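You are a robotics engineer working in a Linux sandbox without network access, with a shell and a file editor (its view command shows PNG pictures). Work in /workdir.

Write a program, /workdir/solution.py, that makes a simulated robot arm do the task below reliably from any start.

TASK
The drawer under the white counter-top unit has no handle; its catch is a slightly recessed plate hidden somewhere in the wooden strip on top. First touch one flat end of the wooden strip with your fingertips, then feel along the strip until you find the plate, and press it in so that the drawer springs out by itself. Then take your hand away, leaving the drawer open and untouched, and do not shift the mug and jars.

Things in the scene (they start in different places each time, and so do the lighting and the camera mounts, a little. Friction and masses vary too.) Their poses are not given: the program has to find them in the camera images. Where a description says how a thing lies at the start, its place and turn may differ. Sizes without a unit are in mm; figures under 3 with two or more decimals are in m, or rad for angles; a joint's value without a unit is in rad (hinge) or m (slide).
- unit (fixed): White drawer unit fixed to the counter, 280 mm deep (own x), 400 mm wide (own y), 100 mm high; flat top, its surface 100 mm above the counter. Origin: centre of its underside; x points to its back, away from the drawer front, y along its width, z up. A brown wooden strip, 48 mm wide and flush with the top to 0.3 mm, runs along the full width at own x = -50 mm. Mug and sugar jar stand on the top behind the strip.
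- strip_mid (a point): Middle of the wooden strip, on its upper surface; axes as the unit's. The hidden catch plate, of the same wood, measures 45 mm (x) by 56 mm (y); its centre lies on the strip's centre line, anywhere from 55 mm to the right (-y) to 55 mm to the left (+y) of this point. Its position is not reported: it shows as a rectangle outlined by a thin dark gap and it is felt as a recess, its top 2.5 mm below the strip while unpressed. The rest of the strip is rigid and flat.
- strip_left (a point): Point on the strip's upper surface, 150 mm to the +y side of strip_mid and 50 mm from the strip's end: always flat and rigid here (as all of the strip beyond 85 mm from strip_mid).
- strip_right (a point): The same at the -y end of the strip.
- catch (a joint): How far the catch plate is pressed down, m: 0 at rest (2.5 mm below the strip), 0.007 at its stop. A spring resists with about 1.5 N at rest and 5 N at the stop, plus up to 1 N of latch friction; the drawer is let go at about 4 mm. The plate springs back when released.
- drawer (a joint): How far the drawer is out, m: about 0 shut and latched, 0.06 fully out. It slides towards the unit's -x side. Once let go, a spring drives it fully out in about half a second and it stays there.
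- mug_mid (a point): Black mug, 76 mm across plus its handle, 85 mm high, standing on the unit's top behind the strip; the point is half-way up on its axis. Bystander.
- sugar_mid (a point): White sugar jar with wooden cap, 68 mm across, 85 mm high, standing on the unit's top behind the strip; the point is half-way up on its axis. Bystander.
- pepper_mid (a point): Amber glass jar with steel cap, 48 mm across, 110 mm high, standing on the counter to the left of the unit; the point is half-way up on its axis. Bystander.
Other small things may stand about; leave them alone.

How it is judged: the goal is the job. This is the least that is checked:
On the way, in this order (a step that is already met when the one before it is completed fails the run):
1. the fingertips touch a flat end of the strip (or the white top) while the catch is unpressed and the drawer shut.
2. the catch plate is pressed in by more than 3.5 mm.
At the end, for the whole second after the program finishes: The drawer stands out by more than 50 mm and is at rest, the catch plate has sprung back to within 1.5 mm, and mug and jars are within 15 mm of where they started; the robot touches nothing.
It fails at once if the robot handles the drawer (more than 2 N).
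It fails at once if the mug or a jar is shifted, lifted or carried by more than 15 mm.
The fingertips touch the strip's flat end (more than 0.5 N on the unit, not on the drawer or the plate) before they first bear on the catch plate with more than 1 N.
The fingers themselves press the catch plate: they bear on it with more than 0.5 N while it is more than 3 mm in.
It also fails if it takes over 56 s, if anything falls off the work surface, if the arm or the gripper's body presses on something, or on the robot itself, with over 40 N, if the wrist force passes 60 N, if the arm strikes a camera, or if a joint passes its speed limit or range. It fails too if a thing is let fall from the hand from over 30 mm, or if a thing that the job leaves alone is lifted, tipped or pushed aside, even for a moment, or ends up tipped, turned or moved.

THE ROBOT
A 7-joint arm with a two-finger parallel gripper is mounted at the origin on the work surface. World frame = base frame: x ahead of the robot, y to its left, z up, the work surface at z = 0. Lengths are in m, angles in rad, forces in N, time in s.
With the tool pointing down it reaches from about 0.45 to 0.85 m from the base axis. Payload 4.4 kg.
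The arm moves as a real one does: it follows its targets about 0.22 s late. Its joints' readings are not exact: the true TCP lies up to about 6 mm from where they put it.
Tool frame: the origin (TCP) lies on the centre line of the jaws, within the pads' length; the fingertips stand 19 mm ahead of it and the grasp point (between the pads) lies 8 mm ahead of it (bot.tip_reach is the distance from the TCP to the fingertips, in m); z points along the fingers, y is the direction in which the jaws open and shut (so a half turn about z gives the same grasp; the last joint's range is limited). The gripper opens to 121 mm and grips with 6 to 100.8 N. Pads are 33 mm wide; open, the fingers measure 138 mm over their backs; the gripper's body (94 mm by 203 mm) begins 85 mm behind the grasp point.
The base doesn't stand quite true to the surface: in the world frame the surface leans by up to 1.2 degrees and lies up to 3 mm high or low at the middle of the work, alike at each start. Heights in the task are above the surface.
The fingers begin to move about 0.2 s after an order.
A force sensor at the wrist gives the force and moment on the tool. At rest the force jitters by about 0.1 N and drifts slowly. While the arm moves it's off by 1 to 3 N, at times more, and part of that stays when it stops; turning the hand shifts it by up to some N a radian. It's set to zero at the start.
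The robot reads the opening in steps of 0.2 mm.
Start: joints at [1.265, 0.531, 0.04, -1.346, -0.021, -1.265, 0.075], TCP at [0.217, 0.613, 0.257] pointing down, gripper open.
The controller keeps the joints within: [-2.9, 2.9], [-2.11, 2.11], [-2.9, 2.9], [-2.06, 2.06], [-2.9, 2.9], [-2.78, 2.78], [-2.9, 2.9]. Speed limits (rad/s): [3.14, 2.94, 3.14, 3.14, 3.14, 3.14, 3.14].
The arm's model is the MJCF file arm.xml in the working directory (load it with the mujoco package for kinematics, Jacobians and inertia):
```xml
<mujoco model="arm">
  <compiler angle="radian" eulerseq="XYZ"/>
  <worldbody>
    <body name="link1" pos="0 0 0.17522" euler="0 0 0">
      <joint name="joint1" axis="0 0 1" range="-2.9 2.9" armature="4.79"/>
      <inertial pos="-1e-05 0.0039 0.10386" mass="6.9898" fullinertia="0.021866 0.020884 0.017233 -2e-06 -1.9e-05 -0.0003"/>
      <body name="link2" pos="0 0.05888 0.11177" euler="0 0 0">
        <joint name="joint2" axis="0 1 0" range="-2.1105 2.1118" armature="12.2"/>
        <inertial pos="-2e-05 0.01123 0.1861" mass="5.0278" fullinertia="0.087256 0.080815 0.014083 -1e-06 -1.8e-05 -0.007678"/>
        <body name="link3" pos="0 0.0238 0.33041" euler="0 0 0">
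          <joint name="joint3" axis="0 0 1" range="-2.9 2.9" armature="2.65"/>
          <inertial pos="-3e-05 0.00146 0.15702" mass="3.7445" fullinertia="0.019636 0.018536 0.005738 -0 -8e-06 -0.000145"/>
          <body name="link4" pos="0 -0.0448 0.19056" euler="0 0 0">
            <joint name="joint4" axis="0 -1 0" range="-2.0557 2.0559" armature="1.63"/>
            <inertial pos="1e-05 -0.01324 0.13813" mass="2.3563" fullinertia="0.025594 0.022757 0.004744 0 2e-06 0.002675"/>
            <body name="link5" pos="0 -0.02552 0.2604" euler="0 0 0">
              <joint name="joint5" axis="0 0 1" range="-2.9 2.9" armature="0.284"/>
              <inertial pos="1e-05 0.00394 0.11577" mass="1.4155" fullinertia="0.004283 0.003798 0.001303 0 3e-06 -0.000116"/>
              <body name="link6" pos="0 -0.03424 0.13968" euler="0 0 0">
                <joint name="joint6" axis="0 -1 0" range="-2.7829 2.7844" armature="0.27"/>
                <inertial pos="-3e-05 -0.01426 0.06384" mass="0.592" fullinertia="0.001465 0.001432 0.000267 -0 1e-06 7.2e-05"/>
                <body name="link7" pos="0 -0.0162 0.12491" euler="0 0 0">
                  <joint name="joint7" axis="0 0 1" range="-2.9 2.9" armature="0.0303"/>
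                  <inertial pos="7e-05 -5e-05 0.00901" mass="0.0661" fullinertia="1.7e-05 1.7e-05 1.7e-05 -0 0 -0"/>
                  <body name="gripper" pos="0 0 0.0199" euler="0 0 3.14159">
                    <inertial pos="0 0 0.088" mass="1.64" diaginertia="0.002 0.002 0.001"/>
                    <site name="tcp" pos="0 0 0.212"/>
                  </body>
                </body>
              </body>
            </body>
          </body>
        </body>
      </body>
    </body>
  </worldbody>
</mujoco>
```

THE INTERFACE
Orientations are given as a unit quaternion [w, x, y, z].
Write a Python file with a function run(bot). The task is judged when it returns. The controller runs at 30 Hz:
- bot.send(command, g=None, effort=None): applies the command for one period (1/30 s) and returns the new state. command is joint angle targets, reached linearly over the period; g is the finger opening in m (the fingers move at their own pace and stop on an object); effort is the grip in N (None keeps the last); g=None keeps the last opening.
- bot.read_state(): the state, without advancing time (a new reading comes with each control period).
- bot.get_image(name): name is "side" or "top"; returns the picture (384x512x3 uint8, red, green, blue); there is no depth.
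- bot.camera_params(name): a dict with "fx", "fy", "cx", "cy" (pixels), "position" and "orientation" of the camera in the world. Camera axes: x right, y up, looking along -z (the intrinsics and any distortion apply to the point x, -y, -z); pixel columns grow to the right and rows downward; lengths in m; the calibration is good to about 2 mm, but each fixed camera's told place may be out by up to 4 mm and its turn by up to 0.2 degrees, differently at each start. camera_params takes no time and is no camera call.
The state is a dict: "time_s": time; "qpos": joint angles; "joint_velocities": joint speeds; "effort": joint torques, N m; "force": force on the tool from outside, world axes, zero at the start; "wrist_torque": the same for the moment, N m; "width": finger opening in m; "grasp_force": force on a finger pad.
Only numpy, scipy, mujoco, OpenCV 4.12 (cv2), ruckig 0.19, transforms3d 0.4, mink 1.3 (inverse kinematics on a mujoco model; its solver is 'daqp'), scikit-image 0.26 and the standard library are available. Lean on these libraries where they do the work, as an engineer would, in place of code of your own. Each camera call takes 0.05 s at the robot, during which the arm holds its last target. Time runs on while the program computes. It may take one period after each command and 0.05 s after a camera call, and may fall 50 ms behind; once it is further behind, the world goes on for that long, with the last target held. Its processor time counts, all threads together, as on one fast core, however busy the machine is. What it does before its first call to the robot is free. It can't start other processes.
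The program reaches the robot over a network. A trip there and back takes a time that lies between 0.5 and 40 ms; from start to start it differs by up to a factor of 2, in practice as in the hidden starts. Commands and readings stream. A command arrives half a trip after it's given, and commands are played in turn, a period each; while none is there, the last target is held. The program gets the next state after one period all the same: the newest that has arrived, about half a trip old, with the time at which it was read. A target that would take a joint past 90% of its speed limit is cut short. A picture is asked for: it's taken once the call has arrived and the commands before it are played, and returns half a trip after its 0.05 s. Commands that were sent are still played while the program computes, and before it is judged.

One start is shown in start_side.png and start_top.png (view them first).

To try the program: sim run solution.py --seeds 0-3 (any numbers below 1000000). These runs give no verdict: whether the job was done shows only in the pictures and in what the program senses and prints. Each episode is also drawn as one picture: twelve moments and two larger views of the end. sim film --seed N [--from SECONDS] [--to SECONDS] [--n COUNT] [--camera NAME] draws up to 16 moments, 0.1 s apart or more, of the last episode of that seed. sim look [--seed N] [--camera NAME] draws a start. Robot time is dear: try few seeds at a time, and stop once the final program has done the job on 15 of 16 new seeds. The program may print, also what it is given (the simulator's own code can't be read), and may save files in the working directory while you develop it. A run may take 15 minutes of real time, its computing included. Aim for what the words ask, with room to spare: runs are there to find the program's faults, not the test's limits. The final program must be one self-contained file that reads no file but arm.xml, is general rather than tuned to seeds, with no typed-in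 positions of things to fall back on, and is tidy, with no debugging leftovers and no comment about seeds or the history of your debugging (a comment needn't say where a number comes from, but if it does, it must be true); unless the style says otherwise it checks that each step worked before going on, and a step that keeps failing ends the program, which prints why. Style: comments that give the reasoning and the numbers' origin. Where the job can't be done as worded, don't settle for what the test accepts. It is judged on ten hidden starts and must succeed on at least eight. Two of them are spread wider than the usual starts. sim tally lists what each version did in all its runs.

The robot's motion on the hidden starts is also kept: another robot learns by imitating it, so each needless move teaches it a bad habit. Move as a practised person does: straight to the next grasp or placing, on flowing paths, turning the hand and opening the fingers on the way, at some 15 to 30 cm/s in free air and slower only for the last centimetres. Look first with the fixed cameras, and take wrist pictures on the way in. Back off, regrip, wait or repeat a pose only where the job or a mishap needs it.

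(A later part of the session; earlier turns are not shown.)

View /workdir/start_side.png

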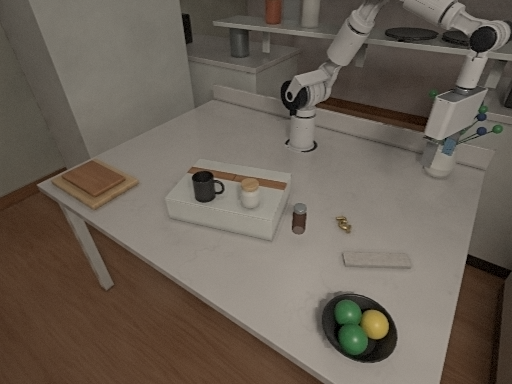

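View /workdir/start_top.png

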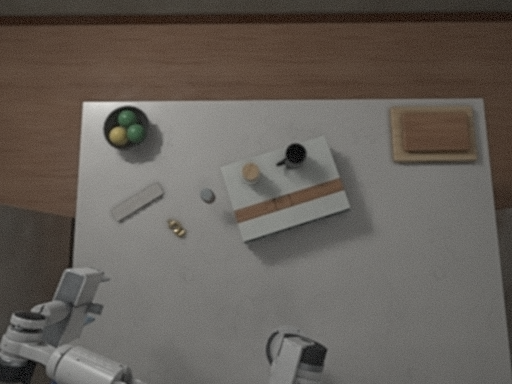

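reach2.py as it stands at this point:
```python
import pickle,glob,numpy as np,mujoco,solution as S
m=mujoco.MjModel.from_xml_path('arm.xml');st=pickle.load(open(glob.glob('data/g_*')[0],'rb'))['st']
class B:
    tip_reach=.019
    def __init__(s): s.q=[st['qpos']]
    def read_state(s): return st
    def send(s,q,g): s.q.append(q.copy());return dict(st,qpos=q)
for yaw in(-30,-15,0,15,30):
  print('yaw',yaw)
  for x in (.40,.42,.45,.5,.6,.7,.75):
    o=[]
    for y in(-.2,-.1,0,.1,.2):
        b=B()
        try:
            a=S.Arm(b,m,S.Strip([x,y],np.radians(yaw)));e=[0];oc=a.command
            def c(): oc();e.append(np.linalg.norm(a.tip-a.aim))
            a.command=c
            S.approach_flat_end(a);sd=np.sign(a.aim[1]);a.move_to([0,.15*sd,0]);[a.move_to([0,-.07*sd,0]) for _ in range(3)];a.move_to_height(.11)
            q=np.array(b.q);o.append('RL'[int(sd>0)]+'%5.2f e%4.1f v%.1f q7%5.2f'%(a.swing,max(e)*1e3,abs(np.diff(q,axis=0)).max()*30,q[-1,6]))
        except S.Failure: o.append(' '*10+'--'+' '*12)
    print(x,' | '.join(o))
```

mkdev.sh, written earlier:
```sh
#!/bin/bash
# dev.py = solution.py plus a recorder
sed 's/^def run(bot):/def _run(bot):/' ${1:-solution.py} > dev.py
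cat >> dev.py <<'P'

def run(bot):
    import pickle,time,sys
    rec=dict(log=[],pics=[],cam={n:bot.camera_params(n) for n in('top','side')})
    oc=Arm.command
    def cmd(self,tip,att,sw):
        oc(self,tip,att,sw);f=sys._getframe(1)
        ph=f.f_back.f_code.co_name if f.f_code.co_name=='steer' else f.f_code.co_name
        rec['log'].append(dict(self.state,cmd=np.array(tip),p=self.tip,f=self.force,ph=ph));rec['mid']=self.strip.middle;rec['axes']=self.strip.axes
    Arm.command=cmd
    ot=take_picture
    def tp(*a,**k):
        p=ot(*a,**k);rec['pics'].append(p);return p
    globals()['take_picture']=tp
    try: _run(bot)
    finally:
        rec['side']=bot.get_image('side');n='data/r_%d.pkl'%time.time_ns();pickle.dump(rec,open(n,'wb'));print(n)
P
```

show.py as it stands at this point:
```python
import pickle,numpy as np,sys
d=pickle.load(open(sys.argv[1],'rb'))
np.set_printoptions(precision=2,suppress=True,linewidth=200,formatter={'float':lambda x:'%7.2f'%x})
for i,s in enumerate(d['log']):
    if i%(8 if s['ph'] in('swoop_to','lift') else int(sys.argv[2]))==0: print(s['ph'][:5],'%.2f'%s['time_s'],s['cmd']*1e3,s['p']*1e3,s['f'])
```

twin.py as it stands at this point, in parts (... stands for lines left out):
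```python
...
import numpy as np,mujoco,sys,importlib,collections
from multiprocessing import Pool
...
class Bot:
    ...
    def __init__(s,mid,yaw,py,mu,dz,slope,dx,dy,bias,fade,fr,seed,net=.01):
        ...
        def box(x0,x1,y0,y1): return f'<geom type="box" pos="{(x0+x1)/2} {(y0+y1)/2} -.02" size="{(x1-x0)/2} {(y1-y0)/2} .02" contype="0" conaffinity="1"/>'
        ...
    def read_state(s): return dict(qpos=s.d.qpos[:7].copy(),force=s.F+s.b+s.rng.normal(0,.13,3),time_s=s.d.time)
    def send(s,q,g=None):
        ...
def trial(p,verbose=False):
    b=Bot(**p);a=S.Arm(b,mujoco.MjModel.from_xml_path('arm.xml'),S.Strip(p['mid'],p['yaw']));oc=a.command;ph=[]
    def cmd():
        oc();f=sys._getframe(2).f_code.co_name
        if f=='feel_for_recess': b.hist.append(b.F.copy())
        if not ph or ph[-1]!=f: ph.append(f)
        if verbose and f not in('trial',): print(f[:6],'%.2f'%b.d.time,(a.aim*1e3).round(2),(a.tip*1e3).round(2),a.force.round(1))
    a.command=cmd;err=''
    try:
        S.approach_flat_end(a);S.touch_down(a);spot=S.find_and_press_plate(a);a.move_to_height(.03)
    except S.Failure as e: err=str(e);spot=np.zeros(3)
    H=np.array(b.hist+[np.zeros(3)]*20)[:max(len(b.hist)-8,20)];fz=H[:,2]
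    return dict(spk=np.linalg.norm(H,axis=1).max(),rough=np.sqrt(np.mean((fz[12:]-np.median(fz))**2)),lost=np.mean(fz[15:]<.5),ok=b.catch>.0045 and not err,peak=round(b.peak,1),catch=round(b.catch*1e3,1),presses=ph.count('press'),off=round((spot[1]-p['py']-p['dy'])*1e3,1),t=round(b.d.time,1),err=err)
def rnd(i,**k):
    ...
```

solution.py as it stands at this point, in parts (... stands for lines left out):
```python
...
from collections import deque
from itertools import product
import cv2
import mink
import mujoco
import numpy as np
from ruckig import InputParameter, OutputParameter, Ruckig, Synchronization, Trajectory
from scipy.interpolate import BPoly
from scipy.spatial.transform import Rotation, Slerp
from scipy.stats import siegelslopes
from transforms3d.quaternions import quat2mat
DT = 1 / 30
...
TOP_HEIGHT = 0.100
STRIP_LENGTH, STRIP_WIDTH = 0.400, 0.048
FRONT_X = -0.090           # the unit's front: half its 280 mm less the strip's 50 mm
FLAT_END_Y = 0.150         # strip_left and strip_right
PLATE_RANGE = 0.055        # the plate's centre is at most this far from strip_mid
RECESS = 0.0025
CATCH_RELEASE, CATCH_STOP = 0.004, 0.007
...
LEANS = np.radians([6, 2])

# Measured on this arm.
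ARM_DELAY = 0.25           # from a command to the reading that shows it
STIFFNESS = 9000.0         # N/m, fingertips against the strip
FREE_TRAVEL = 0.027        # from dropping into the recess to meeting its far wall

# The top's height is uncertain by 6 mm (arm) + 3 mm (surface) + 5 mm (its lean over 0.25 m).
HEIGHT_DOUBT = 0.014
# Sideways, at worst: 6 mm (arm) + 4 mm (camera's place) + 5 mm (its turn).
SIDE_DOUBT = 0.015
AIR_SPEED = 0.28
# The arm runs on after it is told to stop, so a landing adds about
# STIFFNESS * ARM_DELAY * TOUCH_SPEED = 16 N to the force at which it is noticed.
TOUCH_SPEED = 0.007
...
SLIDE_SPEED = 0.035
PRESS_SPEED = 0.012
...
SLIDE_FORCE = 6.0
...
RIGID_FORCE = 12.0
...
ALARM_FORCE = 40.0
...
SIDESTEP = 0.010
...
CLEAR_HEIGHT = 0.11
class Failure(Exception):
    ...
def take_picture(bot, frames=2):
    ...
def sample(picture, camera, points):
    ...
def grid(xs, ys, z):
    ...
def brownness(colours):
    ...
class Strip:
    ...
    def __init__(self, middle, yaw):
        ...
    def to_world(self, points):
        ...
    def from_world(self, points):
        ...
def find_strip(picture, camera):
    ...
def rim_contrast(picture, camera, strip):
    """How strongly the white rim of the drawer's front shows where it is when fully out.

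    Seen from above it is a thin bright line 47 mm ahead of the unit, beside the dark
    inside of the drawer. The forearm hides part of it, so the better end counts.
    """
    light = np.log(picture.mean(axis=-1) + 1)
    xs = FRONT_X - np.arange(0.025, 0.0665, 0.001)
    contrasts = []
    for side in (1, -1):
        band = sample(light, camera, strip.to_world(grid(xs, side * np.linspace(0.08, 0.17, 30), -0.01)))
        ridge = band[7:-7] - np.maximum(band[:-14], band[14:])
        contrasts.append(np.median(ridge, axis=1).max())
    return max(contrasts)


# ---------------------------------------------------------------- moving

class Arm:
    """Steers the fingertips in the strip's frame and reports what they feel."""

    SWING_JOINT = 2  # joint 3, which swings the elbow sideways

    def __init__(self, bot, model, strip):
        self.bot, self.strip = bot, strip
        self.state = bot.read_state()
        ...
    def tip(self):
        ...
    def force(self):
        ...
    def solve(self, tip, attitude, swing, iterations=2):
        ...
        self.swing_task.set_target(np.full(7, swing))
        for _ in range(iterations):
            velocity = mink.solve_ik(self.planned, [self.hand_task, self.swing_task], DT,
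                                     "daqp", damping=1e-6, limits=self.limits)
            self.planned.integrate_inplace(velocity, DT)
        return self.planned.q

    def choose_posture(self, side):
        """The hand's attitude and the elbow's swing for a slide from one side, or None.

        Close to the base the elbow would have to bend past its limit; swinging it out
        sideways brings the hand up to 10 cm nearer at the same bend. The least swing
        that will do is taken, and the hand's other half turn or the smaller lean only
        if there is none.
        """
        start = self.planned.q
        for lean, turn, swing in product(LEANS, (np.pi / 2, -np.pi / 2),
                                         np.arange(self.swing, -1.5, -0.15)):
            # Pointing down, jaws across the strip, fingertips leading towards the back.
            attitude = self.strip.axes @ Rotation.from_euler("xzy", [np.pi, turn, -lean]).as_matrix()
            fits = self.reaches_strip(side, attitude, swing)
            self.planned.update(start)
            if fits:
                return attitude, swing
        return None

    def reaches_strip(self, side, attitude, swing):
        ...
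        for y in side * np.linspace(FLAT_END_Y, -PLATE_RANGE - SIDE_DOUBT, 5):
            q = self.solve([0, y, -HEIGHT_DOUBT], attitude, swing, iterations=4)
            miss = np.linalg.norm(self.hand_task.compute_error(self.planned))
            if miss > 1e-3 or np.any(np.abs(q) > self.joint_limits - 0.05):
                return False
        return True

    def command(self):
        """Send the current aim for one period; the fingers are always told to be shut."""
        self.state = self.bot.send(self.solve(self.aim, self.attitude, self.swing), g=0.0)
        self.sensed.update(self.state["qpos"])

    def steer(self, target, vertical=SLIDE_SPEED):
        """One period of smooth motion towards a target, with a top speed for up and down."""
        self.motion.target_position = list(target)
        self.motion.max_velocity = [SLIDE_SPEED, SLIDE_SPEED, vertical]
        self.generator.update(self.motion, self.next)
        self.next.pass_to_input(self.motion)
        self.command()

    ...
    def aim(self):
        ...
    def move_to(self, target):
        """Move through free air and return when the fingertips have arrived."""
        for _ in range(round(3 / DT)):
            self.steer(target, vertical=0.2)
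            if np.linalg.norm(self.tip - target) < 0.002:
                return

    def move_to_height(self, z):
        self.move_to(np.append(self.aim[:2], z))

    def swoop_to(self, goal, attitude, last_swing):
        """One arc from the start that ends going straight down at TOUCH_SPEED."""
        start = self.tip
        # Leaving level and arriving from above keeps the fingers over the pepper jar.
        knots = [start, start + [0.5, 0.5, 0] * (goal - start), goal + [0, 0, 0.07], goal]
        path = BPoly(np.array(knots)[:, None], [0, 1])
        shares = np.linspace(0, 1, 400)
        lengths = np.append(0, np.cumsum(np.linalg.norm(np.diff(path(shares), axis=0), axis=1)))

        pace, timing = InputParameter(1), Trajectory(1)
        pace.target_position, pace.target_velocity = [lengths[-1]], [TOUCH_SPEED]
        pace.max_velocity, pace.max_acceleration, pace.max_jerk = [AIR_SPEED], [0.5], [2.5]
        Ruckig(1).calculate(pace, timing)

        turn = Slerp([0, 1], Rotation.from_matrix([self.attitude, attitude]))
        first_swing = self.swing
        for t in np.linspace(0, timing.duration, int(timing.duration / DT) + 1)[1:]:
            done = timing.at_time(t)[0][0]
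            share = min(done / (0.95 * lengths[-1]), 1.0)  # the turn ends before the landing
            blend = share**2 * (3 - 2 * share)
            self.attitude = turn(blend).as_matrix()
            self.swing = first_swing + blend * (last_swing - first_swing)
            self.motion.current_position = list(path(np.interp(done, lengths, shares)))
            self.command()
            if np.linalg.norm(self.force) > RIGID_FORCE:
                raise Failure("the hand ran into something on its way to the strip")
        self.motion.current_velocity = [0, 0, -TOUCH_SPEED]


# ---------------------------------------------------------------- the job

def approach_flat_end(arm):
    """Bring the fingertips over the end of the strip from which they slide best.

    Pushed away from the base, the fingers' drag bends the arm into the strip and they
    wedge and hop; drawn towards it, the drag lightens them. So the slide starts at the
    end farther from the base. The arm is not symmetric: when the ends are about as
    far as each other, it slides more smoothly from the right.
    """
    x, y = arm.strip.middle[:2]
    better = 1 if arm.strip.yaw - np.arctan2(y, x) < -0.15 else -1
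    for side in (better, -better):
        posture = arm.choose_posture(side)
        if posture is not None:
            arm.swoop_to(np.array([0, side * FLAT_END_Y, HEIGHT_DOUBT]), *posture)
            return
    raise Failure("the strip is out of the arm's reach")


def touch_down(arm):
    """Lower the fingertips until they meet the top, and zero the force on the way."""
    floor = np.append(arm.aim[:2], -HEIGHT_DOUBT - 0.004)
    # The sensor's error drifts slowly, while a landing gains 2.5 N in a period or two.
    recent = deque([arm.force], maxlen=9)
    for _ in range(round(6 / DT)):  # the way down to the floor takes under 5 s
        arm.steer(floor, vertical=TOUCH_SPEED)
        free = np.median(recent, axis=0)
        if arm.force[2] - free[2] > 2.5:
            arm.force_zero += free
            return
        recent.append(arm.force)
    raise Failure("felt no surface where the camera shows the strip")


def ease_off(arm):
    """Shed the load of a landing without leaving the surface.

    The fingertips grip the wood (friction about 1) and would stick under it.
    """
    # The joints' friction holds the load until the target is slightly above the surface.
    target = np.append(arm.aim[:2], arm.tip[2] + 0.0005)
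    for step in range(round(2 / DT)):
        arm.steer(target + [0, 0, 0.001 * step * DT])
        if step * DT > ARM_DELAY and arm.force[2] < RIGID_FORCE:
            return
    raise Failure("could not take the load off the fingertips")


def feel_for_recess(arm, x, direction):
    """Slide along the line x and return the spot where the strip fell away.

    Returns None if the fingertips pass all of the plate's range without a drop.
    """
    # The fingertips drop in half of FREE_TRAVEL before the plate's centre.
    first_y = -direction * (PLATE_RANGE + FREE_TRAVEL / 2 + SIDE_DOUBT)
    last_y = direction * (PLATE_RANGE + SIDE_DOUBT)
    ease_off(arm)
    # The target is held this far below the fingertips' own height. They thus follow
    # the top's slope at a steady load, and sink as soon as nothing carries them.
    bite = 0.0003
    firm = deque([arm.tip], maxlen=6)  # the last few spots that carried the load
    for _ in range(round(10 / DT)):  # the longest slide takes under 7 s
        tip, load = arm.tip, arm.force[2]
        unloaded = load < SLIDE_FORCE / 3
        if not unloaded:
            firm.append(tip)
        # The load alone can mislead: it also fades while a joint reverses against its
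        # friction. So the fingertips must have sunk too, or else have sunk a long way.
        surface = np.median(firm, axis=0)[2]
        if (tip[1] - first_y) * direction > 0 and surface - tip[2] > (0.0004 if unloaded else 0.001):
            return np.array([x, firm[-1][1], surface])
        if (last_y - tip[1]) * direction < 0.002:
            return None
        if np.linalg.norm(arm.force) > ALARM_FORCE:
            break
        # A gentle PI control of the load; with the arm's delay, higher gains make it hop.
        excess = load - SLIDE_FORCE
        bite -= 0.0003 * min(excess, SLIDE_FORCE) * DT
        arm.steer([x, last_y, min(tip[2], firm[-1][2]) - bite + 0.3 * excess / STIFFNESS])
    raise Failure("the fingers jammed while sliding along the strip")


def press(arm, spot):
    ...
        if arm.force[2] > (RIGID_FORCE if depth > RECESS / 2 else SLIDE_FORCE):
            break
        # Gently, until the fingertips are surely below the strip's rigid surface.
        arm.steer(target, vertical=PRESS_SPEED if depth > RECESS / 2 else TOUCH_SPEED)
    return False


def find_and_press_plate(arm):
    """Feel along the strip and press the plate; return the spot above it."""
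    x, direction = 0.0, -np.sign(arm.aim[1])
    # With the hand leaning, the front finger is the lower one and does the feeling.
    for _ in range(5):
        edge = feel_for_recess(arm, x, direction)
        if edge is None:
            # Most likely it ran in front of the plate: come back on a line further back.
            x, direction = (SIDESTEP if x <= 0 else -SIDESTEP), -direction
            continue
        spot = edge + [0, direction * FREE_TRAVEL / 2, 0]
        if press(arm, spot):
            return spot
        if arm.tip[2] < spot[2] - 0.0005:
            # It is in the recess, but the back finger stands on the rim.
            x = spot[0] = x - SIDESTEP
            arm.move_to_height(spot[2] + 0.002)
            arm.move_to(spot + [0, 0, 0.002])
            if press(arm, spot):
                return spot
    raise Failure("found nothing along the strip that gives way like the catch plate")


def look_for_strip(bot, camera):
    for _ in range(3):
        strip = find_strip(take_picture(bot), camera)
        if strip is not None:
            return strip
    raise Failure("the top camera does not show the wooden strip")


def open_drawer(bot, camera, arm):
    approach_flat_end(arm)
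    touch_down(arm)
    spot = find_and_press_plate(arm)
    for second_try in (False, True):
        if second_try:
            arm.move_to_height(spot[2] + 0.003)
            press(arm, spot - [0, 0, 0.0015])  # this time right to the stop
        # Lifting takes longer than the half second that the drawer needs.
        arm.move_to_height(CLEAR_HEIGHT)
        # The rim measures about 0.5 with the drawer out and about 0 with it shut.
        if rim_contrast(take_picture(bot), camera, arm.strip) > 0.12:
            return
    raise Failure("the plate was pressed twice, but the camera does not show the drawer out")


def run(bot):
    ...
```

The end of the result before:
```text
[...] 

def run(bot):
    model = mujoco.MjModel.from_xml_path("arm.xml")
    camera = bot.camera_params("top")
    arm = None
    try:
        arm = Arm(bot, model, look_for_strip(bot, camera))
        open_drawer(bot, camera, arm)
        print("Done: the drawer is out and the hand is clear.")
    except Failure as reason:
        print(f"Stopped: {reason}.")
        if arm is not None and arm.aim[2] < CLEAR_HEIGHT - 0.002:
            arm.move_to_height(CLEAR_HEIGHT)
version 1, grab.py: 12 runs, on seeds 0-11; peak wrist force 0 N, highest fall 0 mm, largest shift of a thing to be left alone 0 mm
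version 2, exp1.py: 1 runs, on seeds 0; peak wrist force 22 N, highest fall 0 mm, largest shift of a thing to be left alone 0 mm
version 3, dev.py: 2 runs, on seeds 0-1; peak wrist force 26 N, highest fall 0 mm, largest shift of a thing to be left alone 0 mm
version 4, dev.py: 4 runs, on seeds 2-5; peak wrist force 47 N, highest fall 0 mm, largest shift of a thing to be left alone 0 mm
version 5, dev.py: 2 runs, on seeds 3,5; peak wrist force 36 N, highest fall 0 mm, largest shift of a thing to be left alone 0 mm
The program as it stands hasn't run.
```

```bash
cd /workdir; export OMP_NUM_THREADS=1; python - <<'E'
s=open('solution.py').read()
def rep(a,b):
    global s
    assert s.count(a)==1,a
    s=s.replace(a,b)
rep('''class Arm:
''','''class Swoop:
    """The arc from the arm's present pose to just above one flat end of the strip.

    The hand turns and the elbow swings on the way, and the arc ends going straight down.
    """

    def __init__(self, arm, side, attitude, swing):
        start, self.goal = arm.aim, np.array([0, side * FLAT_END_Y, HEIGHT_DOUBT])
        # Leaving level and arriving from above keeps the fingers over the pepper jar.
        # Heading for the strip's near (left) end first keeps the arc clear of the base,
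        # and with no knot behind the strip it cannot stray over the mug and jar.
        heading = np.array([0, FLAT_END_Y, start[2]])
        knots = [start, (start + 2 * heading) / 3, self.goal + [0, 0, 0.07], self.goal]
        self.curve = BPoly(np.array(knots)[:, None], [0, 1])
        self.steps = np.linspace(0, 1, 400)
        chords = np.linalg.norm(np.diff(self.curve(self.steps), axis=0), axis=1)
        self.distances = np.append(0, np.cumsum(chords))
        self.length = self.distances[-1]
        self.turn = Slerp([0, 1], Rotation.from_matrix([arm.attitude, attitude]))
        self.swings = (arm.swing, swing)

    def pose(self, distance):
        """Fingertip position, hand attitude and elbow swing at a distance along the arc."""
        share = min(distance / (0.9 * self.length), 1.0)  # all is set before the landing
        blend = share**2 * (3 - 2 * share)
        return (self.curve(np.interp(distance, self.distances, self.steps)),
                self.turn(blend).as_matrix(), np.interp(blend, [0, 1], self.swings))


class Arm:
''')
a=s.index('    def choose_posture');b=s.index('    def command')
s=s[:a]+'''    def plan_swoop(self, side):
        """A swoop to one end, in a posture that also reaches all of the slide; or None.

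        Close to the base the elbow would have to bend past its limit; swinging it out
        sideways brings the hand up to 10 cm nearer at the same bend. The least swing
        that will do is taken, and the hand's other half turn or the smaller lean only
        if there is none.
        """
        start = self.planned.q
        for lean, turn, swing in product(LEANS, (np.pi / 2, -np.pi / 2),
                                         np.arange(self.swing, -1.5, -0.15)):
            # Pointing down, jaws across the strip, fingertips leading towards the back.
            hand = Rotation.from_euler("xzy", [np.pi, turn, -lean]).as_matrix()
            attitude = self.strip.axes @ hand
            swoop = Swoop(self, side, attitude, swing)
            poses = [swoop.pose(distance) for distance in np.linspace(0, swoop.length, 13)[1:]]
            poses += [([0, side * y, -HEIGHT_DOUBT], attitude, swing)
                      for y in np.linspace(FLAT_END_Y, -PLATE_RANGE - SIDE_DOUBT, 5)]
            fits = all(self.reaches(*pose) for pose in poses)
            self.planned.update(start)
            if fits:
                return swoop
        return None

    def reaches(self, tip, attitude, swing):
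        """Rehearse the next pose of a path; True if it is met with no joint near its limit."""
        q = self.solve(tip, attitude, swing, iterations=4)
        miss = np.linalg.norm(self.hand_task.compute_error(self.planned))
        return miss < 1e-3 and np.all(np.abs(q) < self.joint_limits - 0.05)

'''+s[b:]
a=s.index('    def swoop_to');b=s.index('# ---------------------------------------------------------------- the job')
s=s[:a]+'''    def fly(self, swoop):
        """Run through a swoop, leaving it at TOUCH_SPEED so that the landing needs no stop."""
        pace, timing = InputParameter(1), Trajectory(1)
        pace.target_position, pace.target_velocity = [swoop.length], [TOUCH_SPEED]
        pace.max_velocity, pace.max_acceleration, pace.max_jerk = [AIR_SPEED], [0.5], [2.5]
        Ruckig(1).calculate(pace, timing)
        for t in np.linspace(0, timing.duration, int(timing.duration / DT) + 1)[1:]:
            tip, self.attitude, self.swing = swoop.pose(timing.at_time(t)[0][0])
            self.motion.current_position = list(tip)
            self.command()
            if np.linalg.norm(self.force) > RIGID_FORCE:
                raise Failure("the hand ran into something on its way to the strip")
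        self.motion.current_velocity = [0, 0, -TOUCH_SPEED]


'''+s[b:]
rep('''        posture = arm.choose_posture(side)
        if posture is not None:
            arm.swoop_to(np.array([0, side * FLAT_END_Y, HEIGHT_DOUBT]), *posture)
''','''        swoop = arm.plan_swoop(side)
        if swoop is not None:
            arm.fly(swoop)
''')
rep('''        # The rim measures about 0.5 with the drawer out and about 0 with it shut.
        if rim_contrast(take_picture(bot), camera, arm.strip) > 0.12:''','''        # The rim measures 0.2 to 0.6 with the drawer out and about 0 with it shut.
        if rim_contrast(take_picture(bot), camera, arm.strip) > 0.07:''')
rep('''        band = sample(light, camera, strip.to_world(grid(xs, side * np.linspace(0.08, 0.17, 30), -0.01)))
        ridge = band[7:-7] - np.maximum(band[:-14], band[14:])
''','''        points = grid(xs, side * np.linspace(0.08, 0.17, 30), -0.01)  # a little below the top
        band = sample(light, camera, strip.to_world(points))
        ridge = band[7:-7] - np.maximum(band[:-14], band[14:])  # against 7 mm either side
''')
rep("start, self.goal = arm.aim,","start, goal = arm.aim,")
rep("self.goal + [0, 0, 0.07], self.goal]","goal + [0, 0, 0.07], goal]")
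open('solution.py','w').write(s)
E
sed -i "s/'swoop_to','lift'/'fly','move_to'/" show.py
time python reach2.py; python twin.py 200
for dx in .019 -.019; do echo "sideways error $dx"; python twin.py 40 "dict(dx=$dx)" | tail -6; done
```

```text
yaw -30
0.4 L-0.86 e 0.0 v1.1 q7-1.94 | L-1.16 e 0.0 v1.1 q7-1.92 |           --             |           --             | L-1.16 e 0.0 v1.3 q7-1.10
0.42 R-1.31 e 0.0 v1.6 q7-2.03 | L-1.31 e 0.0 v1.2 q7-2.07 | L-1.31 e 0.0 v1.2 q7-1.81 | L-1.31 e 0.0 v1.2 q7-1.54 | L-1.16 e 0.0 v1.3 q7-1.06
0.45 R-1.31 e 0.0 v1.6 q7-2.01 | L-0.86 e 0.0 v0.9 q7-1.65 | L-1.16 e 0.0 v1.0 q7-1.62 | L-1.16 e 0.0 v1.1 q7-1.35 | L-0.86 e 0.0 v0.9 q7-0.87
0.5 R-0.71 e 0.0 v1.0 q7-1.55 | L-0.41 e 0.0 v0.6 q7-1.41 | L-0.56 e 0.0 v0.6 q7-1.22 | L-0.56 e 0.0 v0.6 q7-0.98 | L-0.26 e 0.0 v0.5 q7-0.64
0.6 L 0.04 e 0.0 v0.5 q7-1.38 | L 0.04 e 0.0 v0.5 q7-1.20 | L 0.04 e 0.0 v0.5 q7-1.00 | L 0.04 e 0.0 v0.5 q7-0.80 | L 0.04 e 0.0 v0.5 q7-0.62
0.7 L 0.04 e 0.0 v0.5 q7-1.33 | L 0.04 e 0.0 v0.5 q7-1.17 | L 0.04 e 0.0 v0.4 q7-1.01 | L 0.04 e 0.0 v0.4 q7-0.84 | L 0.04 e 0.0 v0.5 q7-0.69
0.75 L 0.04 e 0.0 v0.6 q7-1.31 | L 0.04 e 0.0 v0.5 q7-1.16 | L 0.04 e 0.0 v0.5 q7-1.01 | L 0.04 e 0.0 v0.6 q7-0.86 | L 0.04 e 0.0 v0.7 q7-0.72
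yaw -15
0.4 L-0.86 e 0.0 v1.2 q7-2.27 | R-1.46 e 0.0 v1.1 q7 0.94 | L-1.46 e 0.0 v1.6 q7-2.27 |           --             | L-1.01 e 0.0 v1.3 q7-1.28
0.42 R-1.46 e 0.0 v1.0 q7 0.71 | R-1.16 e 0.0 v1.5 q7-1.91 | L-1.01 e 0.0 v1.1 q7-1.81 | L-1.01 e 0.0 v1.2 q7-1.54 | L-1.01 e 0.0 v1.2 q7-1.25
0.45 R-1.46 e 0.0 v1.0 q7 0.72 | R-1.16 e 0.0 v1.5 q7-1.91 | L-0.86 e 0.0 v1.0 q7-1.69 | L-1.01 e 0.0 v1.1 q7-1.54 | L-0.71 e 0.0 v0.9 q7-1.10
0.5 R-0.71 e 0.0 v1.0 q7-1.83 | R-0.56 e 0.0 v1.0 q7-1.51 | L-0.41 e 0.0 v0.7 q7-1.48 | L-0.41 e 0.0 v0.7 q7-1.24 | L-0.26 e 0.0 v0.6 q7-0.96
0.6 R 0.04 e 0.0 v0.6 q7-1.43 | R 0.04 e 0.0 v0.6 q7-1.25 | L 0.04 e 0.0 v0.5 q7-1.31 | L 0.04 e 0.0 v0.5 q7-1.12 | L 0.04 e 0.0 v0.5 q7-0.93
0.7 R 0.04 e 0.0 v0.6 q7-1.41 | R 0.04 e 0.0 v0.5 q7-1.26 | L 0.04 e 0.0 v0.5 q7-1.31 | L 0.04 e 0.0 v0.4 q7-1.14 | L 0.04 e 0.0 v0.4 q7-0.99
0.75 R 0.04 e 0.0 v0.5 q7-1.40 | R 0.04 e 0.0 v0.5 q7-1.26 | L 0.04 e 0.0 v0.5 q7-1.31 | L 0.04 e 0.0 v0.5 q7-1.16 | L 0.04 e 0.0 v0.5 q7-1.01
yaw 0
0.4 L-1.01 e 0.0 v1.2 q7 0.51 | R-1.31 e 0.0 v0.9 q7 0.85 | R-1.16 e 0.0 v1.5 q7-1.88 | L-1.16 e 0.0 v1.6 q7-1.96 | L-1.16 e 0.0 v1.8 q7-1.69
0.42 R-1.31 e 0.0 v0.9 q7 0.58 | R-1.46 e 0.0 v1.0 q7 0.67 | R-1.16 e 0.0 v1.0 q7 1.26 | L-1.16 e 0.0 v1.6 q7-1.97 | L-0.86 e 0.0 v1.4 q7-1.47
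0.45 R-1.31 e 0.0 v0.9 q7 0.56 | R-1.01 e 0.0 v0.8 q7 1.10 | R-0.71 e 0.0 v1.2 q7-1.57 | L-0.71 e 0.0 v1.1 q7-1.66 | L-0.56 e 0.0 v1.1 q7-1.35
0.5 R-0.56 e 0.0 v1.1 q7-2.03 | R-0.41 e 0.0 v1.0 q7-1.71 | R-0.26 e 0.0 v0.9 q7-1.42 | L-0.26 e 0.0 v0.8 q7-1.50 | L-0.11 e 0.0 v0.8 q7-1.23
0.6 R 0.04 e 0.0 v0.8 q7-1.73 | R 0.04 e 0.0 v0.8 q7-1.54 | R 0.04 e 0.0 v0.7 q7-1.35 | L 0.04 e 0.0 v0.7 q7-1.42 | L 0.04 e 0.0 v0.7 q7-1.24
0.7 R 0.04 e 0.0 v0.7 q7-1.70 | R 0.04 e 0.0 v0.7 q7-1.54 | R 0.04 e 0.0 v0.7 q7-1.38 | R 0.04 e 0.0 v0.6 q7-1.23 | L 0.04 e 0.0 v0.6 q7-1.29
0.75 R 0.04 e 0.0 v0.7 q7-1.69 | R 0.04 e 0.0 v0.7 q7-1.54 | R 0.04 e 0.0 v0.6 q7-1.40 | R 0.04 e 0.0 v0.6 q7-1.26 | L 0.04 e 0.0 v0.6 q7-1.31
yaw 15
0.4           --             |           --             | R-1.46 e 0.0 v0.9 q7 0.68 | R-1.46 e 0.0 v1.0 q7 0.92 | L-0.86 e 0.0 v1.7 q7-1.76
0.42 R-1.31 e 0.0 v0.8 q7 0.30 | R-1.01 e 0.0 v0.7 q7 0.87 | R-1.01 e 0.0 v0.8 q7 1.13 | R-1.01 e 0.0 v1.5 q7-1.78 | L-0.71 e 0.0 v1.6 q7-1.71
0.45 R-1.16 e 0.0 v0.7 q7 0.40 | R-0.86 e 0.0 v0.7 q7 0.94 | R-0.86 e 0.0 v1.4 q7-1.94 | R-0.71 e 0.0 v1.3 q7-1.63 | L-0.41 e 0.0 v1.3 q7-1.61
0.5 R-0.56 e 0.0 v1.2 q7-2.33 | R-0.41 e 0.0 v1.1 q7-2.01 | R-0.41 e 0.0 v1.1 q7-1.77 | R-0.11 e 0.0 v1.0 q7-1.44 | R 0.04 e 0.0 v0.9 q7-1.20
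0.6 R 0.04 e 0.0 v0.9 q7-2.03 | R 0.04 e 0.0 v0.9 q7-1.84 | R 0.04 e 0.0 v0.9 q7-1.65 | R 0.04 e 0.0 v0.9 q7-1.46 | R 0.04 e 0.0 v0.9 q7-1.30
0.7 R 0.04 e 0.0 v0.8 q7-1.99 | R 0.04 e 0.0 v0.8 q7-1.84 | R 0.04 e 0.0 v0.8 q7-1.67 | R 0.04 e 0.0 v0.8 q7-1.52 | R 0.04 e 0.0 v0.8 q7-1.37
0.75 R 0.04 e 0.0 v0.8 q7-1.98 | R 0.04 e 0.0 v0.8 q7-1.83 | R 0.04 e 0.0 v0.8 q7-1.68 | R 0.04 e 0.0 v0.8 q7-1.54 | R 0.04 e 0.0 v0.8 q7-1.41
yaw 30
0.4 R-1.46 e 0.0 v1.0 q7-0.15 |           --             |           --             | R-1.16 e 0.0 v0.8 q7 0.98 | R-0.86 e 0.0 v1.6 q7-1.73
0.42 R-1.46 e 0.0 v1.0 q7-0.20 | R-1.31 e 0.0 v0.8 q7 0.29 | R-1.31 e 0.0 v0.8 q7 0.56 | R-1.31 e 0.0 v0.9 q7 0.78 | R-0.56 e 0.0 v1.4 q7-1.59
0.45 R-1.01 e 0.0 v0.7 q7 0.22 | R-1.16 e 0.0 v0.7 q7 0.38 | R-1.16 e 0.0 v0.7 q7 0.65 | R-0.86 e 0.0 v1.5 q7-2.01 | R-0.41 e 0.0 v1.3 q7-1.59
0.5 R-0.41 e 0.0 v0.6 q7 0.57 | R-0.41 e 0.0 v1.3 q7-2.32 | R-0.56 e 0.0 v1.3 q7-2.15 | R-0.26 e 0.0 v1.2 q7-1.79 | R 0.04 e 0.0 v1.1 q7-1.49
0.6 R 0.04 e 0.0 v1.1 q7-2.34 | R 0.04 e 0.0 v1.0 q7-2.15 | R 0.04 e 0.0 v1.0 q7-1.96 | R 0.04 e 0.0 v1.0 q7-1.76 | R 0.04 e 0.0 v1.0 q7-1.59
0.7 R 0.04 e 0.0 v1.0 q7-2.30 | R 0.04 e 0.0 v1.0 q7-2.14 | R 0.04 e 0.0 v1.0 q7-1.97 | R 0.04 e 0.0 v1.0 q7-1.81 | R 0.04 e 0.0 v1.0 q7-1.66
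0.75 R 0.04 e 0.0 v1.0 q7-2.28 | R 0.04 e 0.0 v0.9 q7-2.13 | R 0.04 e 0.0 v0.9 q7-1.98 | R 0.04 e 0.0 v0.9 q7-1.83 | R 0.04 e 0.0 v0.9 q7-1.69
ok 200 / 200 extra presses 0 peak [19.3  23.41 28.1 ] off [-3.3 -0.   0.9] catch [5.6 6.  7. ] t [12.1 15.2]
sideways error .019
35 yaw 0.35 mu 0.67 bias 2.3 {'spk': 9.806724679087731, 'rough': 0.979206771452654, 'lost': 0.0213903743315508, 'ok': 0.0, 'peak': 41.1, 'catch': 0.0, 'presses': 0.0, 'off': -54.1, 't': 14.5, 'err': 'the fingers jammed while sliding along the strip'}
36 yaw 0.32 mu 1.08 bias 0.4 {'spk': 10.326874618279458, 'rough': 0.9461306737329999, 'lost': 0.016042780748663103, 'ok': 0.0, 'peak': 46.3, 'catch': 0.0, 'presses': 0.0, 'off': 14.7, 't': 13.7, 'err': 'the fingers jammed while sliding along the strip'}
37 yaw -0.34 mu 0.82 bias 0.3 {'spk': 11.152106520588264, 'rough': 1.3984481501239976, 'lost': 0.031578947368421054, 'ok': 0.0, 'peak': 41.6, 'catch': 0.0, 'presses': 0.0, 'off': -17.2, 't': 12.6, 'err': 'the fingers jammed while sliding along the strip'}
38 yaw 0.18 mu 1.25 bias 1.2 {'spk': 10.837648236477675, 'rough': 1.1068063366853131, 'lost': 0.02631578947368421, 'ok': 0.0, 'peak': 44.1, 'catch': 0.0, 'presses': 0.0, 'off': -13.8, 't': 15.0, 'err': 'the fingers jammed while sliding along the strip'}
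39 yaw -0.29 mu 1.01 bias 1.7 {'spk': 11.819633411668395, 'rough': 1.303089738617357, 'lost': 0.05181347150259067, 'ok': 0.0, 'peak': 40.5, 'catch': 0.0, 'presses': 0.0, 'off': 14.3, 't': 12.7, 'err': 'the fingers jammed while sliding along the strip'}
ok 7 / 40 extra presses 0 peak [32.   38.18 39.8 ] off [-0.4  0.1  2.7] catch [5.6 5.7 6.2] t [17.8 19. ]
sideways error -.019
19 yaw -0.18 mu 0.82 bias 2.3 {'spk': 10.304438587558515, 'rough': 0.3724985803100617, 'lost': 0.0, 'ok': 1.0, 'peak': 31.2, 'catch': 5.9, 'presses': 2.0, 'off': -0.4, 't': 13.8, 'err': ''}
21 yaw 0.17 mu 1.04 bias 1.7 {'spk': 10.280117434283522, 'rough': 1.0115163611307552, 'lost': 0.0, 'ok': 1.0, 'peak': 32.6, 'catch': 6.1, 'presses': 2.0, 'off': 0.3, 't': 12.5, 'err': ''}
27 yaw -0.30 mu 1.25 bias 2.4 {'spk': 23.946980435853916, 'rough': 2.5962168804443047, 'lost': 0.06707317073170732, 'ok': 0.0, 'peak': 39.9, 'catch': 0.0, 'presses': 1.0, 'off': 22.7, 't': 12.3, 'err': 'the fingers jammed while sliding along the strip'}
29 yaw 0.02 mu 0.69 bias 0.6 {'spk': 8.583550081868745, 'rough': 0.2792907864007796, 'lost': 0.0, 'ok': 1.0, 'peak': 39.3, 'catch': 6.1, 'presses': 2.0, 'off': 0.2, 't': 14.1, 'err': ''}
34 yaw -0.21 mu 0.94 bias 2.4 {'spk': 9.41745231827547, 'rough': 0.3821188514957297, 'lost': 0.0, 'ok': 1.0, 'peak': 35.7, 'catch': 5.9, 'presses': 2.0, 'off': 0.3, 't': 11.5, 'err': ''}
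ok 39 / 40 extra presses 39 peak [25.5  34.82 41.5 ] off [-0.6  0.   0.7] catch [5.7 6.1 6.9] t [13.7 16.8]

real	0m14.651s
user	0m14.506s
sys	0m0.060s
```

```bash
cd /workdir; export OMP_NUM_THREADS=1; python - <<'E'
s=open('solution.py').read()
def rep(a,b):
    global s
    assert s.count(a)==1,a
    s=s.replace(a,b)
a=s.index('def find_and_press_plate');b=s.index('def look_for_strip')
s=s[:a]+'''def feel_and_press(arm, x, direction):
    """One try: land, feel along the line x and press. Returns the spot above the plate."""
    touch_down(arm)
    ease_off(arm)
    spot = feel_for_recess(arm, x, direction) + [0, direction * FREE_TRAVEL / 2, 0]
    if press(arm, spot):
        return spot
    # With the hand leaning, the front finger is the lower one and does the feeling.
    # If it is in the recess but goes no deeper, the back finger stands on the rim.
    if arm.tip[2] < spot[2] - 0.0005:
        spot[0] -= SIDESTEP
        arm.move_to_height(spot[2] + 0.003)
        arm.move_to(spot + [0, 0, 0.003])
        if press(arm, spot):
            return spot
    raise Failure("what felt like the recess did not give way")


def find_and_press_plate(arm):
    """Press the plate, starting over from the flat end on another line after a miss."""
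    end_y = arm.aim[1]
    # A miss most likely ran in front of the plate, so the second line lies further back.
    for x in (0.0, SIDESTEP, -SIDESTEP):
        if x:
            arm.move_to_height(HEIGHT_DOUBT + 0.005)
            arm.move_to(np.array([x, end_y, HEIGHT_DOUBT + 0.005]))
        try:
            return feel_and_press(arm, x, -np.sign(end_y))
        except Failure as reason:
            print(f"Missed: {reason}.")
    raise Failure("three tries did not find the catch plate")


'''+s[b:]
rep("    approach_flat_end(arm)\n    touch_down(arm)\n","    approach_flat_end(arm)\n")
rep('''    """Slide along the line x and return the spot where the strip fell away.

    Returns None if the fingertips pass all of the plate's range without a drop.
    """''','''    """Slide along the line x and return the spot where the strip fell away."""''')
rep("    ease_off(arm)\n    # The target is held","    # The target is held")
rep('''< 0.002:
            return None
        if np.linalg''','''< 0.002:
            raise Failure("felt no recess along the strip")
        if np.linalg''')
rep('''    def steer(self, target, vertical=SLIDE_SPEED):
        """One period of smooth motion towards a target, with a top speed for up and down."""''','''    def steer(self, target, level=SLIDE_SPEED, vertical=SLIDE_SPEED):
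        """One period of smooth motion towards a target, at these top speeds."""''')
rep("[SLIDE_SPEED, SLIDE_SPEED, vertical]","[level, level, vertical]")
rep("self.steer(target, vertical=0.2)","self.steer(target, level=AIR_SPEED, vertical=AIR_SPEED)")
rep("takes under 5 s","takes about 5 s")
open('solution.py','w').write(s)
s=open('twin.py').read()
rep("S.touch_down(a);","")
open('twin.py','w').write(s)
E
python twin.py 200
for dx in .019 -.019; do echo "sideways error $dx"; python twin.py 40 "dict(dx=$dx)" > /tmp/o; grep Missed /tmp/o | sort | uniq -c; tail -1 /tmp/o; done
./mkdev.sh; sim run dev.py --seeds 2,3,5,6
```

```text
ok 200 / 200 extra presses 0 peak [19.3  23.41 28.1 ] off [-3.3 -0.   0.9] catch [5.6 6.  7. ] t [12.1 15.2]
sideways error .019
     40 Missed: felt no recess along the strip.
ok 40 / 40 extra presses 0 peak [19.4  25.54 32.7 ] off [-0.7 -0.1  0.6] catch [5.6 6.  6.8] t [24.2 28.1]
sideways error -.019
      1 Missed: the fingers jammed while sliding along the strip.
      1 Missed: what felt like the recess did not give way.
ok 40 / 40 extra presses 40 peak [26.   35.89 52.8 ] off [-0.6  0.   0.7] catch [5.7 6.1 6.9] t [13.85 34.6 ]
seed 2: ran (14.33 s)
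  peaks (forces smoothed over 0.04 s; joint_speed as a share of its limit): {'wrist_N': 12.14, 'joint_speed': 0.25}
  printed:
    Done: the drawer is out and the hand is clear.
    data/r_1799226103491577291.pkl
    mid [ 0.623 -0.098  0.1  ] yaw 4 q3 0.04 q4min -1.86 rim [0.01, 0.22]
    fly      t=4.38 end [  -2.1 -144.8   22.5] zmin 22.5 |f|max [1.4 1.1 1.1] 
    touch_do t=5.44 end [ 1.0e-01 -1.5e+02  8.4e+00] zmin 8.4 |f|max [1.4 1.1 6.3] 
    ease_off t=5.74 end [ 1.0e-01 -1.5e+02  8.4e+00] zmin 8.3 |f|max [ 3.5  2.4 11.8] 
    feel_for t=10.74 end [-0.8 13.6  5.5] zmin 5.5 |f|max [2.6 7.7 9.2]  steady fz 4.3..6.8
    press    t=11.64 end [ 0.2 24.5 -1.4] zmin -1.4 |f|max [2.6 0.9 6.5] 
    move_to  t=12.78 end [ -0.2  24.3 108.1] zmin -2.3 |f|max [2.1 1.  4.1] 
seed 3: ran (13.42 s, 0.05 s of it while the program computed)
  peaks (forces smoothed over 0.04 s; joint_speed as a share of its limit): {'wrist_N': 16.61, 'joint_speed': 0.35}
  printed:
    Done: the drawer is out and the hand is clear.
    data/r_1799226103277767924.pkl
    mid [0.499 0.015 0.1  ] yaw 16 q3 -0.41 q4min -1.93 rim [0.0, 0.28]
    fly      t=3.89 end [  -1.8 -145.3   22.7] zmin 22.7 |f|max [1.7 1.6 1.4] 
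    touch_do t=5.42 end [   0.  -150.     5.1] zmin 5.1 |f|max [1.4 1.7 8.7] 
    ease_off t=5.72 end [   0.  -150.1    5.1] zmin 5.0 |f|max [ 2.7  3.8 16.2] 
    feel_for t=9.86 end [ -0.7 -15.7   2. ] zmin 2.0 |f|max [1.8 6.8 8.5]  steady fz 3.8..7.1
    press    t=10.76 end [ 0.5 -5.5 -5.1] zmin -5.1 |f|max [2.1 1.2 6.4] 
    move_to  t=11.89 end [ -0.4  -5.7 108.2] zmin -5.8 |f|max [2.8 1.1 4.1] 
seed 5: ran (12.98 s)
  peaks (forces smoothed over 0.04 s; joint_speed as a share of its limit): {'wrist_N': 16.48, 'joint_speed': 0.34}
  printed:
    Done: the drawer is out and the hand is clear.
    data/r_1799226102998583250.pkl
    mid [0.493 0.097 0.1  ] yaw 17 q3 -0.26 q4min -1.96 rim [-0.03, 0.59]
    fly      t=3.58 end [  -1.8 -145.4   23.4] zmin 23.4 |f|max [1.2 1.6 1.3] 
    touch_do t=5.22 end [  -0.  -150.1    4.3] zmin 4.3 |f|max [0.8 0.7 4.7] 
    ease_off t=5.52 end [  -0.  -150.1    4.2] zmin 4.2 |f|max [ 3.3  3.1 16.3] 
    feel_for t=9.35 end [ -0.7 -27.1   1.6] zmin 1.6 |f|max [2.3 8.1 8.6]  steady fz 3.9..7.3
    press    t=10.25 end [  0.5 -16.2  -5.4] zmin -5.4 |f|max [1.5 1.2 6.4] 
    move_to  t=11.42 end [ -0.6 -17.2 108.3] zmin -6.3 |f|max [2.8 1.  3.9] 
seed 6: ran (14.25 s)
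  peaks (forces smoothed over 0.04 s; joint_speed as a share of its limit): {'wrist_N': 16.4, 'joint_speed': 0.26}
  printed:
    Done: the drawer is out and the hand is clear.
    data/r_1799226103499475960.pkl
    mid [0.562 0.014 0.1  ] yaw 4 q3 0.04 q4min -1.91 rim [-0.0, 0.4]
    fly      t=3.95 end [  -2.1 -145.4   23. ] zmin 23.0 |f|max [1.4 1.5 1.3] 
    touch_do t=5.38 end [   0.  -150.     5.8] zmin 5.8 |f|max [2.6 1.1 8.4] 
    ease_off t=5.72 end [   0.  -150.     5.8] zmin 5.7 |f|max [ 4.6  2.4 16.1] 
    feel_for t=10.52 end [-0.7  6.6  3.4] zmin 3.4 |f|max [2.7 6.2 8.6]  steady fz 4.7..7.0
    press    t=11.55 end [ 0.4 17.6 -3.7] zmin -3.7 |f|max [1.5 0.9 6.8] 
    move_to  t=12.68 end [ -0.4  16.9 108.1] zmin -4.7 |f|max [2.8 2.3 4.4] 
seed 2 drawn, picture: /workdir/pics/film_25_2.png
seed 3 drawn, picture: /workdir/pics/film_25_3.png
seed 5 drawn, picture: /workdir/pics/film_25_5.png
seed 6 drawn, picture: /workdir/pics/film_25_6.png
4 run
```

View /workdir/pics/film_25_3.png

```bash
cd /workdir; export OMP_NUM_THREADS=1
sed -i 's/^# The top.s height is uncertain by .*/# The top'"'"'s height is uncertain by 6 mm (arm) + 3 mm (surface) + 6 mm (its lean over 0.3 m)./; s/^HEIGHT_DOUBT = 0.014/HEIGHT_DOUBT = 0.015/' solution.py; grep -n -B1 '^HEIGHT_DOUBT' solution.py
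cat > stress.py <<'E'
import pickle,glob,numpy as np,cv2,solution as S
rng=np.random.default_rng(0);E={}
for f in sorted(glob.glob('data/g_*')):
    d=pickle.load(open(f,'rb'));c=d['cam']['top'];p=np.mean(d['top'][:2],0,dtype=np.float32);s=S.find_strip(p,c)
    def px(P):
        l=(s.to_world(np.array(P))-c['position'])@S.quat2mat(c['orientation']);return np.int32(np.c_[c['cx']-c['fx']*l[:,0]/l[:,2],c['cy']+c['fy']*l[:,1]/l[:,2]].round())
    b=p.copy();cv2.fillPoly(b,[px([[-.1,-.2,0],[.1,-.2,0],[.1,-.5,0],[-.1,-.5,0]])],(125,90,62))
    V=dict(board=b,dark=p*.4+rng.normal(0,2.4,p.shape),warm=p*[1.15,1,.8],cold=p*[.85,1,1.2],glare=np.minimum(p*.7+90,255))
    for k,v in V.items():
        t=S.find_strip(v.astype(np.float32),c);E.setdefault(k,[]).append([np.nan]*3 if t is None else [*abs(s.from_world(t.middle)[:2])*1e3,abs(np.degrees(t.yaw-s.yaw))])
    b=p.copy();cv2.fillPoly(b,[px([[-.04,-.21,0],[.04,-.21,0],[.04,.21,0],[-.04,.21,0]])],(140,140,138));E.setdefault('none found without strip',[]).append([S.find_strip(b,c) is None]*3)
for k,v in E.items(): print(k,np.max(v,0).round(2) if 'none' not in k else np.mean(v))
E
python stress.py
for dx in 0.020 -0.020; do ./mkdev.sh; python - <<E
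s=open('dev.py').read()
s=s.replace("        if strip is not None:\n            return strip","        if strip is not None:\n            return Strip(strip.to_world(np.array([$dx,0,0]))[:2],strip.yaw)")
open('dev_off.py','w').write(s)
E
echo "offset $dx"; sim run dev_off.py --seeds 6; done
```

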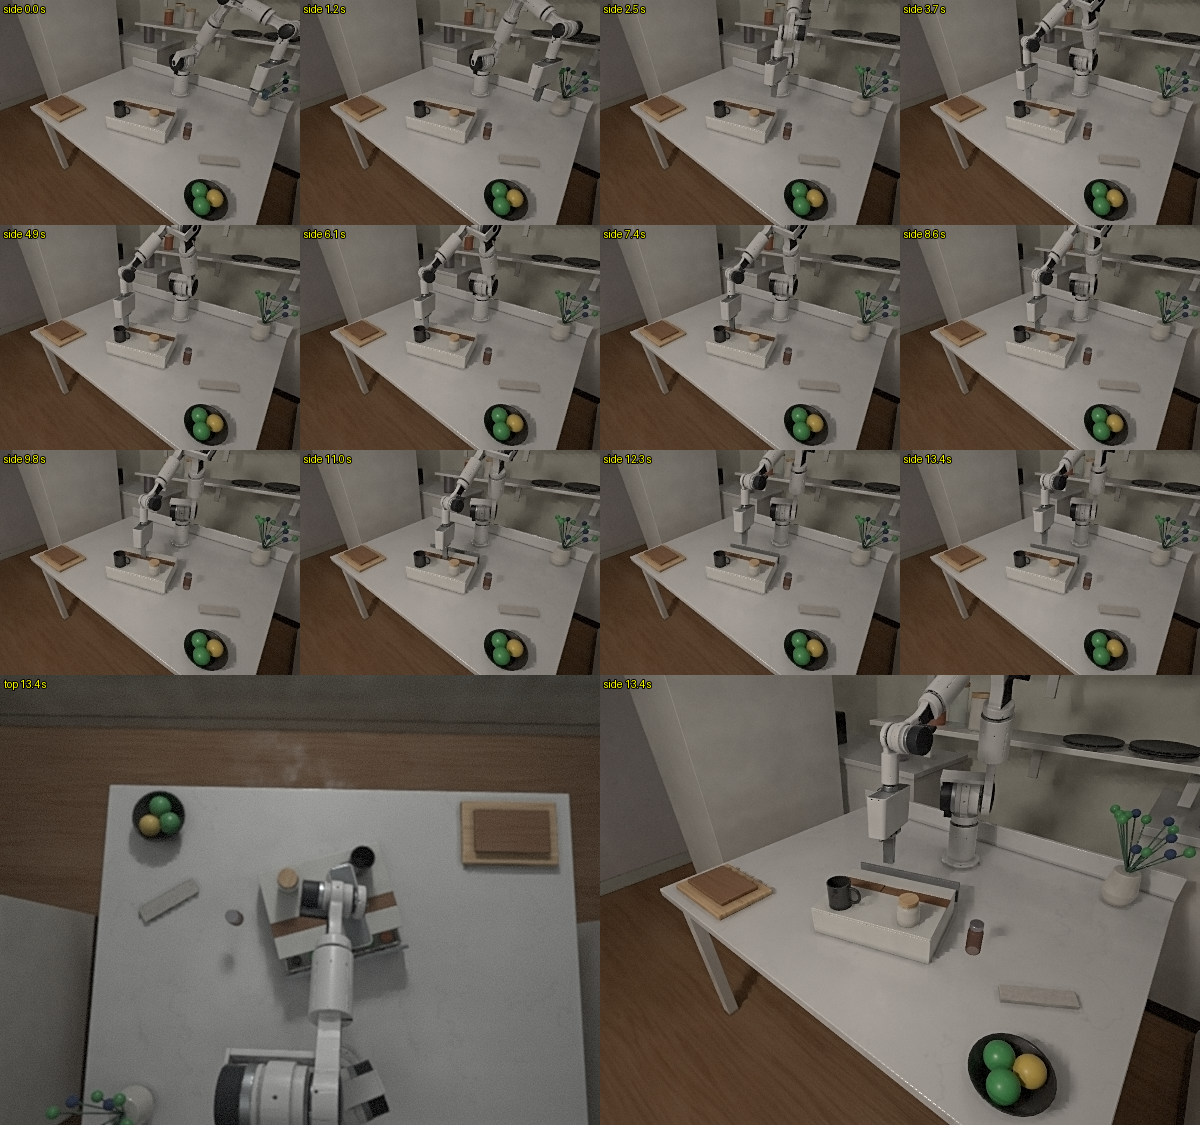

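```text
48-# The top's height is uncertain by 6 mm (arm) + 3 mm (surface) + 6 mm (its lean over 0.3 m).
49:HEIGHT_DOUBT = 0.015
board [0.06 5.   0.04]
dark [0.29 5.01 0.24]
warm [0.03 0.   0.01]
cold [0.03 0.   0.01]
glare [0.47 5.   0.1 ]
none found without strip 0.0
offset 0.020
seed 6: ran (20.27 s)
  peaks (forces smoothed over 0.04 s; joint_speed as a share of its limit): {'wrist_N': 15.17, 'joint_speed': 0.25}
  printed:
    Stopped: the plate was pressed twice, but the camera does not show the drawer out.
    data/r_1799226134298238225.pkl
    mid [0.582 0.015 0.1  ] yaw 4 q3 0.04 q4min -1.87 rim [0.01, 0.02, 0.01]
    fly      t=3.95 end [  -2.2 -145.4   24.1] zmin 24.1 |f|max [1.4 1.5 1.3] 
    touch_do t=5.45 end [   0.  -149.9    6.3] zmin 6.3 |f|max [2.2 1.  7.6] 
    ease_off t=5.78 end [ 1.000e-01 -1.499e+02  6.300e+00] zmin 6.2 |f|max [ 4.2  2.2 14.9] 
    feel_for t=10.58 end [-0.7  6.3  4. ] zmin 4.0 |f|max [2.6 6.4 8.4]  steady fz 4.7..6.9
    press    t=10.88 end [-0.1 15.9  3.7] zmin 3.7 |f|max [1.5 5.4 6.1] 
    move_to  t=11.92 end [-8.2 18.5  7.7] zmin 3.6 |f|max [ 3.7  7.7 12.1] 
    press    t=13.45 end [-9.7 18.2 -3.3] zmin -3.3 |f|max [1.4 0.7 6.3] 
    move_to  t=15.82 end [-9.8 17.7  9.1] zmin -4.2 |f|max [3.  1.3 4.1] 
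    press    t=17.55 end [-9.8 18.  -4.7] zmin -4.7 |f|max [0.7 0.2 4.2] 
    move_to  t=18.72 end [-10.4  18.5 108.2] zmin -5.2 |f|max [ 2.9  1.5 13.1] 
seed 6 drawn, picture: /workdir/pics/film_26_6.png
1 run
offset -0.020
seed 6: ran (30.41 s)
  peaks (forces smoothed over 0.04 s; joint_speed as a share of its limit): {'wrist_N': 16.62, 'joint_speed': 0.26}
  printed:
    Missed: felt no recess along the strip.
    Stopped: the plate was pressed twice, but the camera does not show the drawer out.
    data/r_1799226146181737346.pkl
    mid [0.542 0.012 0.1  ] yaw 4 q3 0.04 q4min -1.94 rim [-0.0, 0.07, 0.07]
    fly      t=3.92 end [  -2.  -145.3   24.1] zmin 24.1 |f|max [1.3 1.6 1.3] 
    touch_do t=5.55 end [   0.  -150.     5.3] zmin 5.3 |f|max [1.9 0.9 6.9] 
    ease_off t=5.88 end [   0.  -150.     5.3] zmin 5.3 |f|max [ 4.3  2.3 16.1] 
    feel_for t=12.55 end [-0.2 68.1  3.2] zmin 3.2 |f|max [2.3 9.  9.3]  steady fz 2.5..9.3
    move_to  t=15.08 end [   9.9 -148.5   20. ] zmin 3.3 |f|max [0.9 7.2 7.7] 
    touch_do t=17.42 end [  10.  -150.     5.6] zmin 5.6 |f|max [1.2 1.2 7. ] 
    ease_off t=17.72 end [  10.  -150.     5.5] zmin 5.5 |f|max [ 4.3  2.8 15.7] 
    feel_for t=22.52 end [9.4 6.5 3.2] zmin 3.2 |f|max [2.7 6.5 9.3]  steady fz 4.8..7.0
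    press    t=23.55 end [10.3 17.2 -4. ] zmin -4.0 |f|max [1.9 0.6 6.6] 
    move_to  t=25.95 end [10.2 16.8  8.4] zmin -4.9 |f|max [2.3 1.4 4.4] 
    press    t=27.68 end [10.2 17.2 -5.4] zmin -5.4 |f|max [0.8 0.5 4.5] 
    move_to  t=28.85 end [  9.6  17.5 108.1] zmin -5.8 |f|max [ 3.7  1.4 16. ] 
seed 6 drawn, picture: /workdir/pics/film_27_6.png
1 run
```

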